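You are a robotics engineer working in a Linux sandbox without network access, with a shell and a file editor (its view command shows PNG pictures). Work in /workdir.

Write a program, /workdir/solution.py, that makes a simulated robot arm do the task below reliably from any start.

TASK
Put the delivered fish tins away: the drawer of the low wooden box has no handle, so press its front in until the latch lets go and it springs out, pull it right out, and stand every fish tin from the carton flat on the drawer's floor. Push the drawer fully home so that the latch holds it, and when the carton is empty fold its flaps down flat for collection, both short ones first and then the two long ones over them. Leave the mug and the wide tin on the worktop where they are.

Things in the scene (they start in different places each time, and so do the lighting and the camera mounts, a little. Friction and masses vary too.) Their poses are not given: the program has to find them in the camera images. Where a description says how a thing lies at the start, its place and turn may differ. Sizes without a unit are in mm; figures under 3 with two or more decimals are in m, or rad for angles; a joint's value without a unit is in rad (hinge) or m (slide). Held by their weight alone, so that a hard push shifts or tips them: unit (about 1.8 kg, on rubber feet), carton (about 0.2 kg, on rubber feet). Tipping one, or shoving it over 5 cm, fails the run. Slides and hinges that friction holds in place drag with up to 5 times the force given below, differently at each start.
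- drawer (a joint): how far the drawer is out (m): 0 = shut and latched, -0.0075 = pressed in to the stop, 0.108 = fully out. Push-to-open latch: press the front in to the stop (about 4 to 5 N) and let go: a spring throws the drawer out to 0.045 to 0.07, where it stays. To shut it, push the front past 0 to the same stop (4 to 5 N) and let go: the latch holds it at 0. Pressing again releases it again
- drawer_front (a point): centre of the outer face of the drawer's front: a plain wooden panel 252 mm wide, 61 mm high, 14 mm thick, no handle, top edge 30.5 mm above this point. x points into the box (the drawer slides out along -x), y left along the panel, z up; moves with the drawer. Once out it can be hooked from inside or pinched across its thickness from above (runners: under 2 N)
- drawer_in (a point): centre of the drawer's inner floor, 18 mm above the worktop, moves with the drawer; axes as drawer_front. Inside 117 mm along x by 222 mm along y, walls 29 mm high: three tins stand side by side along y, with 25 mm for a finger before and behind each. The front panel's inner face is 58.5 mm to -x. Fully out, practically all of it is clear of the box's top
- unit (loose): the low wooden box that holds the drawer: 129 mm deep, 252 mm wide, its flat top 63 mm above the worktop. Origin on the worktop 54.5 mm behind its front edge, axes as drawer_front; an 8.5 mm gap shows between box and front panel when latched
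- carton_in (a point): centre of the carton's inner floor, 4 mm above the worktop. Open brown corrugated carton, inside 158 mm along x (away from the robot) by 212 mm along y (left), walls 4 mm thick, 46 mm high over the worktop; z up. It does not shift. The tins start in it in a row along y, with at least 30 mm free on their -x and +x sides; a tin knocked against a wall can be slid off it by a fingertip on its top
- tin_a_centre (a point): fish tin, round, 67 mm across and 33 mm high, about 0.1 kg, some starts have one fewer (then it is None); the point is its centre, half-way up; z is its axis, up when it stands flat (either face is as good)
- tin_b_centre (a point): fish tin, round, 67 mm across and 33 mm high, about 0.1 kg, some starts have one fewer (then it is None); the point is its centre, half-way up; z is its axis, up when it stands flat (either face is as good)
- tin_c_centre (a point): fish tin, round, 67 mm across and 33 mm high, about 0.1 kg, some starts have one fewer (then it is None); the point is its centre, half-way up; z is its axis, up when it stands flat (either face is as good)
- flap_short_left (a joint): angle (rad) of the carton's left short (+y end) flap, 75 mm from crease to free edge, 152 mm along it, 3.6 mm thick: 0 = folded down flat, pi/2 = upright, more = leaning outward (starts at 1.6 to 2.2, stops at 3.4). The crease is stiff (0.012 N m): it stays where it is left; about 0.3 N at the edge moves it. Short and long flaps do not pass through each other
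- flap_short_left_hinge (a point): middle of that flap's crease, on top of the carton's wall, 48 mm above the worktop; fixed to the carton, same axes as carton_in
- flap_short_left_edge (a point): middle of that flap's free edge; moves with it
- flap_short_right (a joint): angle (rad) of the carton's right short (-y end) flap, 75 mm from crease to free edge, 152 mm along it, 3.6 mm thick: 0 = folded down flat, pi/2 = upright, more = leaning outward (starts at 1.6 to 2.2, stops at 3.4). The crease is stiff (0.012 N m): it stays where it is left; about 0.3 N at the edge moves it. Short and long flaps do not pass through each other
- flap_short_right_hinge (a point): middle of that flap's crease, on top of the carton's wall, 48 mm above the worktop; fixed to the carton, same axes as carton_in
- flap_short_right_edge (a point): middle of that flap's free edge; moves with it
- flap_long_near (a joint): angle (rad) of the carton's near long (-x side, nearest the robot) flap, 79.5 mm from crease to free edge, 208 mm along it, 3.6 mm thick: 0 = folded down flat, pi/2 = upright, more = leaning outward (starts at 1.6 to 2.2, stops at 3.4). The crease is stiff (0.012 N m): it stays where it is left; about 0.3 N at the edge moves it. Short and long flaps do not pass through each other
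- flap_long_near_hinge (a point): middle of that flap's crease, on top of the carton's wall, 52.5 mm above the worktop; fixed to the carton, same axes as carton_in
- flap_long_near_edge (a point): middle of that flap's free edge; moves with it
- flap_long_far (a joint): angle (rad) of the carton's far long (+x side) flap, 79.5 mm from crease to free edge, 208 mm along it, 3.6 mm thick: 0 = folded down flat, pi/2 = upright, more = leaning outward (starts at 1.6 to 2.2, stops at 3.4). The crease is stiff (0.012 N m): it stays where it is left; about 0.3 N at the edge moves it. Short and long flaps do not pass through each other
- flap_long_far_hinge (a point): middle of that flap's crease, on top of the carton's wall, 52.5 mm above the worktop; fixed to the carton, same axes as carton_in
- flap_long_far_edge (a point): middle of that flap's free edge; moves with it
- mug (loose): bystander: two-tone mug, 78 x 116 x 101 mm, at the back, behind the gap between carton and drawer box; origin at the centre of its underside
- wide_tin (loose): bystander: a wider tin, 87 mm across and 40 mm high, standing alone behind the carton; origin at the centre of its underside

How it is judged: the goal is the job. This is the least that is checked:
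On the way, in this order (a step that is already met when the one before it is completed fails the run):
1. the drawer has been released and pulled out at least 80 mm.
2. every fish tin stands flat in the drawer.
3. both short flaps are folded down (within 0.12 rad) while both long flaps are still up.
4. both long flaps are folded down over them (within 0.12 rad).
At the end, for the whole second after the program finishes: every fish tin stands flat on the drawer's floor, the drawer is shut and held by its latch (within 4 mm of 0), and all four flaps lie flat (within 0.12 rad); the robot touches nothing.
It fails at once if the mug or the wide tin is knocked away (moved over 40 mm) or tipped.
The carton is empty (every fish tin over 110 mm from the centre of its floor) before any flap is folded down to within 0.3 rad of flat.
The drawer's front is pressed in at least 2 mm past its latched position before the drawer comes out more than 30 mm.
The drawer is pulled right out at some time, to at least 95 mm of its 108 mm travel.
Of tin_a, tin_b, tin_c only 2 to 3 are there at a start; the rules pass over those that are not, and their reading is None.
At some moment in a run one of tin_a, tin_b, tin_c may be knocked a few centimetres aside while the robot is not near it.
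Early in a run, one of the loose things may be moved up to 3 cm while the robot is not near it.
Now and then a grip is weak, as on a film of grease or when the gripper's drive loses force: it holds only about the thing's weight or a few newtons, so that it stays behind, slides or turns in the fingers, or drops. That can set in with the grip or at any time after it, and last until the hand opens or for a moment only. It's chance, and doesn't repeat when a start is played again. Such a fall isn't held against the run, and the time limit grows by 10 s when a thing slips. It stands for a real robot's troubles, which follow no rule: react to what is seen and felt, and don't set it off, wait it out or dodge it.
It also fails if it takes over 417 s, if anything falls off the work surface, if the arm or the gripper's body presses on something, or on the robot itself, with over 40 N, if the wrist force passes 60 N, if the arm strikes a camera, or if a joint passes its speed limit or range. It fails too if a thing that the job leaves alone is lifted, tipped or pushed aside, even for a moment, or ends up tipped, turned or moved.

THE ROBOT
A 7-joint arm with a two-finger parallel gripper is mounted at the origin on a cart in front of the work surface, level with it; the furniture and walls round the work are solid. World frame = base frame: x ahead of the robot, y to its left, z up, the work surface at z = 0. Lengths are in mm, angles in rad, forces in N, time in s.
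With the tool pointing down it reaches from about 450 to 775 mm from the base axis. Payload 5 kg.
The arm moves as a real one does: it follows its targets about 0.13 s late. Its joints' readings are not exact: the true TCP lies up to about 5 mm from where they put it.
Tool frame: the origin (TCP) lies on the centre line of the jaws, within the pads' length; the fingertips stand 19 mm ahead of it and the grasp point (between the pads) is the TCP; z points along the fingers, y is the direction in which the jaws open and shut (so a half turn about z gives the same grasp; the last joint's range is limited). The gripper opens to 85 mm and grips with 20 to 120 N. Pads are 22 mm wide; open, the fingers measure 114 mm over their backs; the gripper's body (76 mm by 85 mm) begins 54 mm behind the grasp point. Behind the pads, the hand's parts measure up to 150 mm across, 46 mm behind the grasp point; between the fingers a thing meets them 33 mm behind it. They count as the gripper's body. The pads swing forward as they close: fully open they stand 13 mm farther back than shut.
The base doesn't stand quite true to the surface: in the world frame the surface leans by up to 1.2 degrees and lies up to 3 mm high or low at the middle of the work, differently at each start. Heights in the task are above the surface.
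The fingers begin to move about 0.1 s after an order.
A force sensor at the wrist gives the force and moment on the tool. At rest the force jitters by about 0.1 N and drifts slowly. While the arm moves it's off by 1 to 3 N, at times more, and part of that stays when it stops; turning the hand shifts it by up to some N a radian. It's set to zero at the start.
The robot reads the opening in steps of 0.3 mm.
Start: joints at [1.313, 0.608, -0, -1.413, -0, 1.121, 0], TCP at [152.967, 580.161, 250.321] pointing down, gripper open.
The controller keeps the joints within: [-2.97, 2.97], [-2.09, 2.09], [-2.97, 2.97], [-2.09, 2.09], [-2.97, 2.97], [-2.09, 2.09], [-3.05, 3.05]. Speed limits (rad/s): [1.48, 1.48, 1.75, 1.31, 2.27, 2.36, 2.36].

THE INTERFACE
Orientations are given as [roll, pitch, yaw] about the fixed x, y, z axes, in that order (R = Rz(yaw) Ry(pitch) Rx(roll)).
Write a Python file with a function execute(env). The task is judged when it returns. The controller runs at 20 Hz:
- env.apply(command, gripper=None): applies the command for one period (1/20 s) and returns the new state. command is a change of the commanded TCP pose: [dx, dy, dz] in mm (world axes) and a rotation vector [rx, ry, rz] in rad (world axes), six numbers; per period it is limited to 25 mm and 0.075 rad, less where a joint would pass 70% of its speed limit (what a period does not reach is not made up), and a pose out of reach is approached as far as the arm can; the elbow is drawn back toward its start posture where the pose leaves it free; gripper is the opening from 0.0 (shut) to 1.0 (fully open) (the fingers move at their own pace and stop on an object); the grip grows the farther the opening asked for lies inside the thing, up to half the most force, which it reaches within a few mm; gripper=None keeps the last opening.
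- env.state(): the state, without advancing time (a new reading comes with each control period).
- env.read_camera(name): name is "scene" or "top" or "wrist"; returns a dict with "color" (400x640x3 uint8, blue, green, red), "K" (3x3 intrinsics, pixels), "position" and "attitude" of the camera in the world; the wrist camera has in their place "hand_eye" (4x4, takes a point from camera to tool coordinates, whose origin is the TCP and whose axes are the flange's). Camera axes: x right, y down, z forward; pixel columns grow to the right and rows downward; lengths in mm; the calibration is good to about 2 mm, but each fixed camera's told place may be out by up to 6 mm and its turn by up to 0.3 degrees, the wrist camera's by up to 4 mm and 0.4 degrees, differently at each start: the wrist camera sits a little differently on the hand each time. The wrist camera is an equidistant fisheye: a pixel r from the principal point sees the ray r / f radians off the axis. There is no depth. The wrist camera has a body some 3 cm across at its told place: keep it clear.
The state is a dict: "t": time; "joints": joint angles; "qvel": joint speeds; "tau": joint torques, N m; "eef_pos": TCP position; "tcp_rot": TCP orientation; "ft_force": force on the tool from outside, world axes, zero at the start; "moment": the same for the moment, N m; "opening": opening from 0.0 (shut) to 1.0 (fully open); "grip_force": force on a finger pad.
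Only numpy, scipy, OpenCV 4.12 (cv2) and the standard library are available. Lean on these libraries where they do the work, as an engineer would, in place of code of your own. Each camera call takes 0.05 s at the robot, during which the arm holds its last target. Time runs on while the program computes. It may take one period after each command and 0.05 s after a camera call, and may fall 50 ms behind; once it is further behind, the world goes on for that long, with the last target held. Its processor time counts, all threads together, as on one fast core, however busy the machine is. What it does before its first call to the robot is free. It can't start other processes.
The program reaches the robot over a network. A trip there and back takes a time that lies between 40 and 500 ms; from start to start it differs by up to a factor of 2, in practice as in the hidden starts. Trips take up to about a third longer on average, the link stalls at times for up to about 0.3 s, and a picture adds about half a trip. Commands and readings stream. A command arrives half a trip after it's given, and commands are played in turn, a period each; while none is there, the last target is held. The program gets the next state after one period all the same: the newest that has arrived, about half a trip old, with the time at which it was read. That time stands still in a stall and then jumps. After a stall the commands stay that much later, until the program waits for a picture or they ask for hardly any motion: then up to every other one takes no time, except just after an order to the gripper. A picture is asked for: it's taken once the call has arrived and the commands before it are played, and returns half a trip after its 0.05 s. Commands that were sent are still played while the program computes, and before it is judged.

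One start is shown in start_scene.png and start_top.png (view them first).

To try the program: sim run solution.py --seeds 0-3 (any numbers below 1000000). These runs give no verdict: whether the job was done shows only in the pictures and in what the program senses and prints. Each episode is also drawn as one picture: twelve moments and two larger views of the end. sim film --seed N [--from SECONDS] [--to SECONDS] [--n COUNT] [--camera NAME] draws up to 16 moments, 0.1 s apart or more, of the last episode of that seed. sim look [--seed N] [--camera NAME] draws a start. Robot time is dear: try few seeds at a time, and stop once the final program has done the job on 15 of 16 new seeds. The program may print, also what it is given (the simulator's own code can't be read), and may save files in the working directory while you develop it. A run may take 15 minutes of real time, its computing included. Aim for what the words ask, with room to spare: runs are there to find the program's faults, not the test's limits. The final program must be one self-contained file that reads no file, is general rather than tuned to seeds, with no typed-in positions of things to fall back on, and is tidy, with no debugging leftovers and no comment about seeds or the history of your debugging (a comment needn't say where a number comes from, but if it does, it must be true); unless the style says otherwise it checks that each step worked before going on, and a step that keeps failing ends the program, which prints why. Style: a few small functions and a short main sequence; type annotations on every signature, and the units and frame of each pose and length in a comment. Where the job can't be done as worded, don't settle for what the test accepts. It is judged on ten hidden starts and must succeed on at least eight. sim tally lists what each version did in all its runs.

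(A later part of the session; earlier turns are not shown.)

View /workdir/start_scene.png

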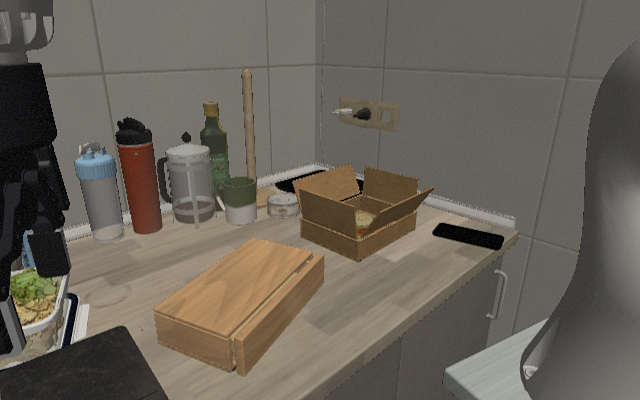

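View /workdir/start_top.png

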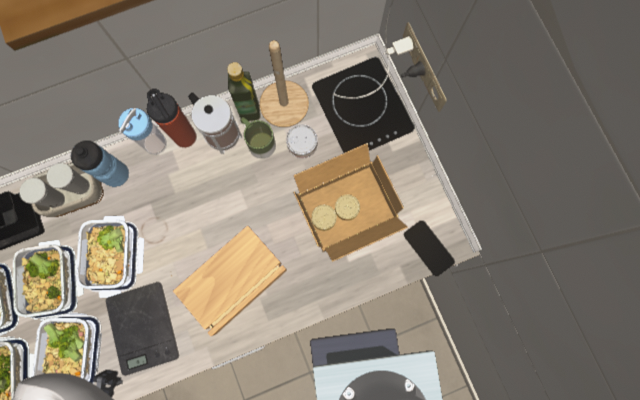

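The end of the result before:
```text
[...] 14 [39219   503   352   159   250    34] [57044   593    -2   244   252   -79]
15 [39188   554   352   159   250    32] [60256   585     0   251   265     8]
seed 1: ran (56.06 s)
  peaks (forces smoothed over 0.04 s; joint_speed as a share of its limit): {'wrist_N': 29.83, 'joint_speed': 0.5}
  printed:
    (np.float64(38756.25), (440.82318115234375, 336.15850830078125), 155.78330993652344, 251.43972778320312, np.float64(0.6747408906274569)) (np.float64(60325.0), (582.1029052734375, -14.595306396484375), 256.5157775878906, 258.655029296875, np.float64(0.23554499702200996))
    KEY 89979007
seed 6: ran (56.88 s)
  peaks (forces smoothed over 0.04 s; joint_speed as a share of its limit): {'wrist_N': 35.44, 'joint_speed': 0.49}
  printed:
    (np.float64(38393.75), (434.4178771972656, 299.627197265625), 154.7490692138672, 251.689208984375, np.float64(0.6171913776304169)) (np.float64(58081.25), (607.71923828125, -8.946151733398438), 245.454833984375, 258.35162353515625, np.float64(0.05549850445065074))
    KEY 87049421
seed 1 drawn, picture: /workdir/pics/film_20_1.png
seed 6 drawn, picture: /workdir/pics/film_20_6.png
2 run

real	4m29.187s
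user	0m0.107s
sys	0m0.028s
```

```bash
cd /workdir; cat > t2.py <<'E'
import pickle,cv2,numpy as np
np.set_printoptions(precision=1,suppress=True,linewidth=150)
for s in (1,6):
    D=pickle.load(open(f'd/w_{s}.pkl','rb'));im=[v[1]['color'] for v in D['V']];im.append(im[0])
    cv2.imwrite(f'm{s}.png',np.vstack([np.hstack(im[i:i+3]) for i in range(0,12,3)]))
    u=D['u'];ax=np.array([np.cos(u[4]),np.sin(u[4]),0]);o=np.r_[u[1],0];L=D['log']
    for i,(tag,c,st) in enumerate(L):
        near=any(L[j][0]!=L[j-1][0] and L[j][0] in('back','off') for j in range(max(1,i-14),min(len(L),i+45)))
        if (near and i%2==0) or i%25==0: print(i,tag,'%.2f'%st['t'],'%.1f %.1f'%((c-o)@ax,(st['eef_pos']-o)@ax),st['eef_pos']-c,'%.1f'%(st['ft_force']@ax),st['ft_force'],'%.2f'%st['joints'][3])
E
python3 t2.py
```

View /workdir/m1.png

View /workdir/m6.png

View /workdir/pics/film_20_6.png

```text
0 mv 0.42 -72.4 -72.4 [-0.2  0.3  0. ] 0.0 [-0.   0.1 -0.1] -1.41
25 mv 1.68 -87.0 -79.1 [-58.2  85.4   2.9] -0.0 [-0.9  1.1  0.1] -1.61
50 mv 2.92 -113.4 -103.5 [-71.2 104.9   3.5] -0.0 [-0.3  0.3  0.4] -1.88
75 mv 4.17 -129.8 -126.3 [-25.2  37.1   1.3] 0.7 [0.7 0.2 0.2] -1.55
100 mv 5.97 -134.5 -130.3 [10.5 -6.4 -0. ] 0.1 [-0.3  0.5 -0. ] -1.45
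125 mv 7.22 -153.4 -148.1 [13.1 -8.  -0. ] 0.1 [-0.1  0.4 -0.5] -1.61
150 mv 9.00 -143.7 -153.7 [-5.6 -9.1  0. ] -0.7 [-0.7 -0.2 -0. ] -1.66
175 mv 10.25 -90.4 -106.1 [ -8.7 -14.2  -0. ] -0.2 [-1.   0.8  0.5] -1.57
200 mv 12.03 -75.1 -87.4 [ 22.5 -47.8   5.6] -0.2 [-0.3  0.1  0. ] -1.53
225 mv 13.28 -2.7 -23.1 [ 38.5 -80.8   9.5] 1.0 [-0.5  2.2 -0. ] -1.68
250 mv 15.07 -0.0 0.0 [-2.7  3.3  0. ] -0.3 [-1.1  0.9  0.1] -1.62
275 mv 16.32 -0.0 -0.0 [-9.9 12.4 -0. ] 0.2 [-0.4  0.9  0.4] -1.62
300 mv 17.57 0.0 0.0 [-8.8 11.  -0. ] 0.3 [-0.1  0.5 -0.2] -1.62
325 mv 18.82 0.0 0.0 [-0.3  0.4 -0. ] 0.7 [ 0.4  0.7 -0.1] -1.61
350 mv 20.60 -25.0 -9.6 [21.7 -2.4 -0. ] -0.1 [-0.2 -0.  -0.3] -1.64
375 mv 21.85 -50.0 -48.5 [ 2.1 -0.2  0. ] -0.4 [-0.4 -0.2  0.5] -1.78
400 mv 23.63 -110.0 -86.1 [18.7 15.  23.7] -0.9 [-0.9 -0.3 -0.3] -1.91
425 press 25.42 -110.0 -109.9 [ 0.1  0.1 36.3] -0.2 [-0.6  0.4  0.8] -2.00
450 press 26.67 -107.5 -109.7 [-1.7 -1.3  0. ] -0.3 [-0.3 -0.1  0.3] -1.99
475 press 27.92 -101.3 -103.5 [-1.7 -1.4  0. ] -0.3 [-0.5  0.2 -0.1] -1.98
500 press 29.17 -95.0 -97.2 [-1.7 -1.4  0. ] 0.3 [-0.   0.5 -0.2] -1.96
525 press 30.42 -88.8 -91.0 [-1.7 -1.4  0. ] 0.2 [-0.1  0.5 -0.2] -1.94
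546 press 31.47 -83.5 -85.7 [-1.7 -1.4  0. ] -0.5 [-0.5 -0.2  0.2] -1.92
548 press 31.57 -83.0 -85.2 [-1.7 -1.4  0. ] -0.7 [-0.7 -0.2  0.1] -1.92
550 press 31.67 -82.5 -84.7 [-1.7 -1.4  0. ] -0.6 [-0.7 -0.1 -0.2] -1.92
552 press 31.77 -82.0 -84.2 [-1.7 -1.4  0. ] -0.5 [-0.6 -0.1 -0.2] -1.92
554 press 31.87 -81.5 -83.9 [-1.9 -1.5 -0. ] -3.1 [-3.2 -0.9  1.7] -1.92
556 press 31.97 -81.0 -83.5 [-2.  -1.5 -0. ] -3.6 [-3.8 -1.   2.3] -1.92
558 press 32.07 -80.5 -83.0 [-2.  -1.5 -0. ] -3.6 [-3.6 -1.2  2.2] -1.92
560 press 32.16 -80.0 -82.5 [-2.  -1.5 -0. ] -3.9 [-3.9 -1.4  2. ] -1.91
562 press 32.27 -79.5 -82.0 [-2.  -1.5 -0. ] -4.0 [-3.9 -1.5  2.3] -1.91
564 press 32.37 -79.0 -81.5 [-2.  -1.5 -0. ] -3.6 [-3.7 -1.1  1.9] -1.91
566 press 32.47 -78.5 -81.0 [-2.  -1.5 -0. ] -3.7 [-3.9 -1.1  2.3] -1.91
568 press 32.57 -78.0 -80.5 [-2.  -1.5 -0. ] -3.8 [-3.8 -1.2  1.9] -1.91
570 press 32.67 -77.5 -80.0 [-2.  -1.5 -0. ] -3.9 [-3.9 -1.4  2. ] -1.91
572 press 32.77 -77.0 -79.5 [-2.  -1.5 -0. ] -4.1 [-4.4 -1.1  2.2] -1.91
574 press 32.87 -76.5 -79.0 [-2.  -1.5 -0.1] -3.7 [-3.8 -1.1  1.9] -1.90
575 press 32.92 -76.2 -78.8 [-2.  -1.5 -0.1] -3.8 [-3.8 -1.3  2. ] -1.90
576 press 32.97 -76.0 -78.5 [-2.  -1.5 -0.1] -4.0 [-4.1 -1.2  2.2] -1.90
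578 press 33.07 -75.5 -78.1 [-2.  -1.5 -0.1] -4.0 [-4.2 -1.2  1.9] -1.90
580 press 33.17 -75.0 -77.5 [-2.  -1.5 -0.1] -4.1 [-4.1 -1.3  1.8] -1.90
582 press 33.27 -74.5 -77.0 [-2.  -1.6 -0.1] -3.8 [-3.5 -1.7  1.6] -1.90
584 press 33.37 -74.0 -76.6 [-2.  -1.6 -0.1] -4.1 [-3.8 -1.8  1.6] -1.90
586 press 33.47 -73.5 -76.1 [-2.  -1.5 -0.1] -3.9 [-3.8 -1.5  1.4] -1.89
588 press 33.57 -73.0 -75.8 [-2.2 -1.6 -0.1] -8.0 [-7.5 -3.5  4.6] -1.89
590 back 33.67 -73.8 -75.6 [-1.5 -1.  -0.1] -12.9 [-11.3  -6.5   9.3] -1.89
592 back 33.77 -76.2 -75.5 [ 0.4  0.5 -0.2] -17.4 [-14.8  -9.4  13.5] -1.89
594 back 33.87 -79.8 -75.4 [ 3.4  2.8 -0.2] -22.1 [-18.5 -12.2  15.6] -1.89
596 back 33.96 -84.6 -75.3 [ 7.3  5.9 -0.3] -21.0 [-17.2 -12.1  14.8] -1.89
598 back 34.07 -90.4 -75.1 [11.9  9.7 -0.2] -13.8 [-11.5  -7.8   8.2] -1.89
600 back 34.16 -97.0 -75.7 [16.6 13.4 -0.1] -2.3 [-2.4 -0.7 -1.6] -1.89
602 back 34.27 -104.2 -78.7 [19.9 15.9 -0.1] -2.6 [-2.6 -0.9 -1.2] -1.90
625 back 35.42 -167.5 -154.1 [10.5  8.4  0.1] 0.7 [0.2 0.8 0.4] -2.06
650 back 36.67 -130.0 -131.6 [-1.3 -1.  -3.9] -0.1 [-0.2  0.1  1.5] -2.04
675 down 38.46 -86.0 -90.9 [-3.8 -3.1  5.6] 0.8 [-0.1  1.4 -0.3] -1.94
700 down 39.71 -86.0 -86.0 [-0.   0.   6.8] -0.4 [-0.6  0.2  0.1] -1.93
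725 down 40.96 -86.0 -86.0 [-0.   0.   6.8] -0.0 [-0.   0.   0.4] -1.93
750 pull 42.21 -86.0 -86.0 [-0. -0.  0.] -0.0 [-0.2  0.2  0.2] -1.93
775 pull 43.46 -100.4 -95.1 [4.2 3.4 0. ] 0.4 [ 0.   0.6 -0.1] -1.95
800 pull 44.71 -115.5 -110.1 [4.2 3.4 0. ] 0.3 [ 0.3  0.1 -0.5] -2.00
825 pull 45.96 -130.5 -125.1 [4.2 3.4 0. ] 0.2 [0.1 0.2 0.5] -2.04
834 pull 46.41 -135.6 -130.5 [3.9 3.2 0. ] 0.1 [-0.1  0.3  0.3] -2.05
836 pull 46.51 -136.7 -131.7 [3.9 3.1 0. ] 0.1 [0.1 0.  0.1] -2.06
838 pull 46.61 -137.8 -132.8 [3.9 3.1 0. ] -0.2 [-0.2 -0.1  0.1] -2.06
840 pull 46.71 -139.0 -133.9 [3.9 3.1 0. ] 0.4 [ 0.4  0.1 -0.6] -2.06
842 pull 46.81 -140.1 -135.0 [3.9 3.2 0. ] 0.4 [ 0.5  0.1 -0.4] -2.06
844 pull 46.90 -141.2 -136.1 [4.  3.2 0. ] 0.7 [ 0.5  0.5 -0.6] -2.06
846 pull 47.01 -142.3 -137.3 [3.9 3.2 0. ] -0.0 [-0.1  0.1  0.1] -2.06
848 pull 47.10 -143.5 -138.3 [4.  3.2 0. ] 0.5 [ 0.2  0.6 -0.5] -2.06
850 pull 47.20 -144.6 -139.5 [4.  3.2 0. ] 0.0 [-0.1  0.1 -0.4] -2.06
852 pull 47.31 -145.7 -140.7 [3.9 3.2 0. ] 0.2 [ 0.2  0.2 -0.4] -2.06
854 pull 47.41 -146.9 -141.8 [3.9 3.2 0. ] 0.1 [ 0.3 -0.2  0.1] -2.06
856 pull 47.51 -148.0 -142.9 [3.9 3.2 0. ] 0.5 [0.5 0.2 0.3] -2.06
858 pull 47.60 -149.1 -144.0 [4.  3.2 0. ] 0.4 [0.4 0.1 0.2] -2.06
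860 pull 47.71 -150.2 -145.2 [3.9 3.2 0. ] 0.5 [ 0.4  0.3 -0.1] -2.06
862 pull 47.81 -151.4 -146.3 [3.9 3.2 0. ] 0.5 [0.4 0.4 0.3] -2.06
864 pull 47.91 -152.5 -147.4 [3.9 3.2 0. ] 0.6 [ 0.3  0.5 -0.1] -2.06
866 pull 48.01 -153.6 -148.6 [3.9 3.2 0. ] 0.7 [0.6 0.4 0.3] -2.06
868 pull 48.11 -154.7 -149.7 [3.9 3.2 0. ] 0.5 [ 0.5  0.2 -0.1] -2.06
870 pull 48.21 -155.9 -150.8 [3.9 3.2 0. ] 1.0 [ 1.   0.3 -0.5] -2.06
872 pull 48.31 -157.0 -152.0 [3.9 3.2 0. ] 0.3 [-0.   0.4 -0. ] -2.06
874 pull 48.40 -158.1 -153.0 [4.  3.2 0. ] 0.9 [ 0.6  0.6 -0. ] -2.06
875 pull 48.46 -158.7 -153.6 [3.9 3.2 0. ] 0.4 [ 0.3  0.3 -0.2] -2.06
876 pull 48.51 -159.2 -154.1 [4.  3.2 0. ] 4.7 [ 3.7  2.9 -1.4] -2.06
878 off 48.61 -159.0 -154.5 [3.5 2.8 0.1] 8.3 [ 6.4  5.2 -4.4] -2.06
880 off 48.71 -154.2 -155.7 [-1.1 -0.9  0.1] 8.1 [ 6.5  4.9 -4.7] -2.06
882 off 48.81 -149.4 -156.8 [-5.8 -4.7  0. ] 7.8 [ 6.2  4.7 -4.9] -2.06
884 off 48.91 -148.6 -158.0 [-7.3 -5.9 -0.9] 7.9 [ 6.3  4.8 -5.1] -2.06
886 off 49.01 -148.6 -158.2 [-7.5 -6.  -7.1] 3.3 [ 2.8  1.8 -2.1] -2.06
888 off 49.10 -148.5 -156.1 [ -5.9  -4.7 -17.5] -0.5 [-0.2 -0.5  0.3] -2.06
890 off 49.21 -148.6 -151.5 [ -2.3  -1.9 -30. ] 0.1 [-0.1  0.3  0.1] -2.06
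892 off 49.31 -148.6 -149.4 [ -0.6  -0.5 -41.8] 0.1 [ 0.2 -0.1 -0.9] -2.06
900 mv 49.71 -148.1 -148.5 [ -0.3  -0.2 -26.1] -0.5 [ 0.2 -1.1  0.2] -2.06
925 mv 51.50 -139.2 -140.0 [-0.1 -1.1  0. ] 0.1 [0.  0.2 0.2] -2.06
950 mv 52.75 -100.8 -116.6 [ -2.5 -22.3  -0. ] -0.8 [-1.2  0.2 -0. ] -1.99
0 mv 0.42 -67.2 -67.2 [-0.2  0.3  0. ] 0.1 [ 0.1  0.  -0.2] -1.41
25 mv 1.68 -66.3 -66.6 [-61.4  86.2   2.9] -1.5 [-1.6 -0.3  0.3] -1.60
50 mv 2.92 -64.8 -64.9 [-75.4 106.2   3.5] -0.8 [-0.8 -0.2 -1.5] -1.86
75 mv 4.17 -63.9 -63.9 [-27.7  39.    1.3] -0.2 [-0.2 -0.1 -0.5] -1.50
100 mv 5.97 -66.8 -64.0 [ 9.2 -8.2 -0. ] -0.1 [-0.4  0.4 -0.1] -1.39
125 mv 7.22 -79.1 -75.6 [ 11.8 -10.5  -0. ] -0.0 [ 0.4 -0.5 -0.2] -1.53
150 mv 9.03 -68.8 -79.2 [-7.2 -8.  -0. ] 0.1 [ 0.5 -0.4  0.4] -1.58
175 mv 10.28 -13.6 -29.8 [-11.1 -12.4  -0. ] -0.8 [ 0.  -1.4  0.5] -1.46
200 mv 12.07 -9.0 -10.6 [ 29.3 -44.    5.9] -2.1 [-0.8 -2.4  0.4] -1.41
225 mv 13.32 -0.2 -2.3 [ 46.5 -69.2   9.3] -1.4 [-0.1 -2.2 -1.1] -1.70
250 mv 15.12 0.0 0.0 [-2.9  4.1 -0. ] -0.7 [ 0.1 -1.3  0.2] -1.70
275 mv 16.36 -0.0 -0.0 [-9.5 13.3 -0. ] -0.4 [ 0.1 -0.8  0. ] -1.71
300 mv 17.62 0.0 -0.0 [-10.5  14.9  -0. ] -0.3 [-0.3 -0.1 -0.4] -1.71
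325 mv 18.87 0.0 -0.0 [-0.6  0.9 -0. ] -1.0 [-1.3  0.  -0.5] -1.70
350 mv 20.80 -26.9 -10.8 [22.4 -3.8 -0.1] -0.7 [-0.6 -0.4 -0.2] -1.74
375 mv 22.05 -50.0 -49.0 [ 1.4 -0.2  0. ] -0.4 [-0.3 -0.2  0. ] -1.86
400 mv 23.85 -109.8 -91.3 [15.1 10.7 18.5] -0.4 [-0.3 -0.4 -0.1] -2.00
425 press 25.64 -109.6 -109.5 [ 0.1  0.1 30.9] -0.2 [-0.2 -0.2 -0.7] -2.06
450 press 26.89 -107.1 -109.2 [-1.8 -1.2 -0. ] 0.0 [ 0.2 -0.2 -0. ] -2.06
475 press 28.15 -101.0 -103.3 [-1.8 -1.3 -0. ] -0.5 [-0.2 -0.6  0.5] -2.05
500 press 29.39 -94.8 -97.1 [-1.9 -1.4 -0. ] -0.2 [-0.  -0.3 -0.1] -2.04
525 press 30.64 -88.5 -90.8 [-1.9 -1.3 -0. ] -0.3 [-0.1 -0.5  0. ] -2.02
550 press 31.90 -82.2 -84.5 [-1.8 -1.3  0. ] -0.6 [-0.6 -0.3 -0.2] -2.00
554 press 32.10 -81.2 -83.5 [-1.9 -1.3  0. ] -0.3 [-0.3 -0.2  0.3] -2.00
556 press 32.19 -80.7 -83.1 [-1.9 -1.3  0. ] -0.5 [-0.4 -0.2  0.2] -2.00
558 press 32.30 -80.2 -82.5 [-1.9 -1.3 -0. ] -0.6 [-0.5 -0.3  0.3] -1.99
560 press 32.39 -79.7 -82.1 [-1.9 -1.3  0. ] -0.4 [-0.3 -0.4  0.3] -1.99
562 press 32.50 -79.2 -81.6 [-2.  -1.3 -0. ] -2.1 [-1.9 -1.   1.5] -1.99
564 press 32.59 -78.7 -81.3 [-2.1 -1.4 -0. ] -3.3 [-2.9 -1.6  2.7] -1.99
566 press 32.70 -78.2 -80.8 [-2.1 -1.5 -0. ] -3.6 [-2.9 -2.1  2.9] -1.99
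568 press 32.79 -77.8 -80.3 [-2.1 -1.5 -0. ] -3.2 [-2.9 -1.4  2.9] -1.99
570 press 32.90 -77.2 -79.8 [-2.1 -1.4 -0. ] -3.1 [-2.9 -1.3  2.8] -1.98
572 press 33.00 -76.7 -79.3 [-2.1 -1.5 -0. ] -3.2 [-2.7 -1.7  2.8] -1.98
574 press 33.09 -76.2 -78.8 [-2.1 -1.5 -0. ] -3.2 [-2.3 -2.4  2.5] -1.98
575 press 33.14 -76.0 -78.6 [-2.1 -1.5 -0. ] -3.3 [-2.4 -2.3  2.4] -1.98
576 press 33.20 -75.7 -78.3 [-2.1 -1.5 -0. ] -3.2 [-2.5 -2.1  2.3] -1.98
578 press 33.30 -75.2 -77.8 [-2.1 -1.5 -0. ] -3.7 [-2.8 -2.4  2.8] -1.98
580 press 33.40 -74.7 -77.3 [-2.1 -1.5 -0. ] -3.6 [-2.9 -2.1  2.8] -1.98
582 press 33.50 -74.2 -76.8 [-2.1 -1.4 -0. ] -3.4 [-2.9 -1.8  3. ] -1.98
584 press 33.60 -73.7 -76.3 [-2.1 -1.5 -0. ] -3.7 [-3.  -2.2  2.9] -1.97
586 press 33.70 -73.2 -75.8 [-2.1 -1.5 -0. ] -3.8 [-3.3 -2.   2.7] -1.97
588 press 33.79 -72.7 -75.4 [-2.2 -1.5 -0. ] -3.7 [-3.3 -1.8  3. ] -1.97
590 press 33.90 -72.2 -74.8 [-2.1 -1.4 -0. ] -3.6 [-2.9 -2.   3.1] -1.97
592 press 34.00 -71.8 -74.3 [-2.1 -1.5 -0. ] -3.6 [-3.2 -1.8  3.2] -1.97
594 press 34.09 -71.2 -73.9 [-2.2 -1.5 -0. ] -3.5 [-2.9 -1.9  2.7] -1.97
596 press 34.20 -70.7 -73.4 [-2.2 -1.5 -0.1] -5.9 [-4.8 -3.5  4.1] -1.97
598 back 34.30 -70.7 -73.3 [-2.1 -1.5 -0.1] -10.4 [-8.5 -6.   9.1] -1.96
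600 back 34.40 -72.3 -73.2 [-0.8 -0.5 -0.1] -14.9 [-12.   -8.8  12.9] -1.96
602 back 34.49 -75.2 -73.1 [ 1.7  1.3 -0.2] -19.9 [-16.2 -11.6  18.2] -1.96
604 back 34.59 -79.4 -73.0 [ 5.2  3.7 -0.2] -25.0 [-20.  -14.9  22.1] -1.96
606 back 34.70 -84.6 -72.9 [ 9.5  6.8 -0.2] -25.2 [-20.2 -15.1  22.2] -1.96
608 back 34.80 -90.7 -73.2 [14.3 10.1 -0.2] -13.6 [-10.7  -8.4  10.7] -1.96
610 back 34.90 -97.5 -74.2 [19.  13.4 -0.1] -1.6 [-1.  -1.4 -2. ] -1.97
612 back 35.00 -104.7 -77.7 [22.1 15.7 -0.1] -2.1 [-1.4 -1.7 -0.9] -1.98
625 back 35.65 -149.9 -119.1 [25.  17.8  0.2] -0.8 [-0.3 -0.9  0.5] -2.06
650 back 36.90 -131.4 -155.9 [-19.9 -14.2 -58.6] -0.5 [-0.3 -0.5 -0.6] -2.06
675 back 38.71 -93.7 -125.5 [-25.9 -18.4  37.5] 0.2 [ 0.6 -0.4  1.5] -2.06
700 down 39.96 -86.0 -86.0 [-0.  -0.   3.8] -0.7 [-0.5 -0.5  0.3] -2.00
725 down 41.20 -86.0 -86.0 [-0.  0.  7.] 0.2 [ 0.5 -0.4 -0. ] -2.00
750 pull 42.46 -86.0 -86.0 [-0.  -0.   3.1] -0.3 [ 0.  -0.6  0.1] -2.00
775 pull 43.59 -94.4 -87.6 [5.5 3.9 0. ] 0.2 [ 0.4 -0.2 -0.2] -2.01
800 pull 44.96 -109.1 -102.3 [5.6 4.  0. ] 0.3 [ 0.7 -0.5  0.9] -2.05
825 pull 46.20 -123.2 -116.4 [5.6 4.  0. ] 0.5 [ 0.4  0.2 -0.5] -2.06
844 pull 47.16 -133.9 -127.2 [5.5 3.9 0. ] 0.1 [ 0.4 -0.3 -1.1] -2.06
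846 pull 47.25 -135.0 -128.2 [5.6 4.  0.1] 0.4 [ 0.6 -0.1 -0.8] -2.06
848 pull 47.35 -136.2 -129.3 [5.6 4.  0.1] 0.8 [ 0.8  0.2 -0.8] -2.06
850 pull 47.45 -137.3 -130.5 [5.6 4.  0.1] 0.8 [ 0.9  0.1 -0.4] -2.06
852 pull 47.56 -138.4 -131.7 [5.5 3.9 0.1] 0.6 [ 0.6  0.3 -0.5] -2.06
854 pull 47.66 -139.5 -132.8 [5.5 3.9 0.1] 0.1 [ 0.4 -0.5 -0.4] -2.06
856 pull 47.76 -140.7 -133.9 [5.5 3.9 0.1] 0.5 [ 0.5  0.  -0.5] -2.06
858 pull 47.86 -141.8 -135.1 [5.5 3.9 0.1] 0.8 [ 0.8  0.2 -0.4] -2.06
860 pull 47.96 -142.9 -136.2 [5.5 3.9 0.1] 0.6 [ 0.7 -0.  -0.3] -2.06
862 pull 48.06 -144.0 -137.3 [5.5 3.9 0.1] 0.5 [ 0.6  0.  -0.2] -2.06
864 pull 48.16 -145.2 -138.4 [5.5 3.9 0.1] 0.4 [0.2 0.4 0. ] -2.06
866 pull 48.26 -146.3 -139.6 [5.5 3.9 0.1] 0.2 [ 0.3  0.  -0.2] -2.06
868 pull 48.36 -147.4 -140.7 [5.5 3.9 0.1] 0.7 [ 0.5  0.4 -0.5] -2.06
870 pull 48.45 -148.6 -141.7 [5.6 4.  0.1] 0.5 [ 0.4  0.4 -0.4] -2.06
872 pull 48.56 -149.7 -142.9 [5.5 3.9 0.1] 0.4 [ 0.3  0.3 -0.3] -2.06
874 pull 48.66 -150.8 -144.1 [5.5 3.9 0.1] 0.3 [ 0.3  0.1 -0.7] -2.06
875 pull 48.71 -151.4 -144.6 [5.5 3.9 0.1] 0.2 [ 0.3  0.  -0.6] -2.06
876 pull 48.76 -151.9 -145.2 [5.5 3.9 0.1] 0.2 [ 0.   0.3 -0.5] -2.06
878 pull 48.86 -153.1 -146.3 [5.5 3.9 0.1] 0.2 [ 0.5 -0.2 -0.6] -2.06
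880 pull 48.96 -154.2 -147.5 [5.5 3.9 0.1] 0.7 [ 0.9 -0.1 -0.7] -2.06
882 pull 49.06 -155.3 -148.6 [5.5 3.9 0.1] 0.7 [ 0.6  0.3 -0.5] -2.06
884 pull 49.16 -156.4 -149.7 [5.5 3.9 0.1] 0.4 [ 0.4  0.2 -0.4] -2.06
886 pull 49.26 -157.6 -150.8 [5.5 3.9 0.1] 2.1 [ 2.   0.9 -1.3] -2.06
888 off 49.36 -157.5 -151.2 [5.1 3.7 0.1] 10.5 [ 8.5  6.1 -3.5] -2.06
890 off 49.45 -153.7 -151.9 [1.5 1.1 0.1] 10.4 [ 8.6  5.8 -4.8] -2.05
892 off 49.56 -149.1 -153.2 [-3.3 -2.4 -0. ] 9.9 [ 8.5  5.2 -4.6] -2.05
894 off 49.66 -146.9 -154.3 [-6.1 -4.3 -0.1] 9.7 [ 8.2  5.3 -5.3] -2.05
896 off 49.76 -146.9 -155.5 [-7.  -5.  -3.4] 9.1 [ 7.5  5.2 -5.5] -2.05
898 off 49.86 -146.9 -156.5 [ -7.9  -5.6 -12. ] 9.1 [ 7.3  5.4 -5.8] -2.06
900 off 49.96 -146.8 -156.0 [ -7.5  -5.3 -23.7] -0.1 [-0.1 -0.1 -0.5] -2.06
902 off 50.06 -146.9 -153.0 [ -5.   -3.6 -36.5] 0.4 [ 0.3  0.2 -0.4] -2.06
925 mv 51.21 -138.3 -144.7 [ -5.3  -3.7 -35.9] 0.1 [ 0.3 -0.2 -1.2] -2.06
950 mv 53.01 -120.1 -133.2 [ -2.5 -18.9  -0.1] 0.5 [ 0.6  0.1 -0.1] -2.06
975 mv 54.26 -90.0 -94.2 [-1.  -5.9 -0. ] -1.0 [-0.3 -1.2 -0.3] -2.00
```

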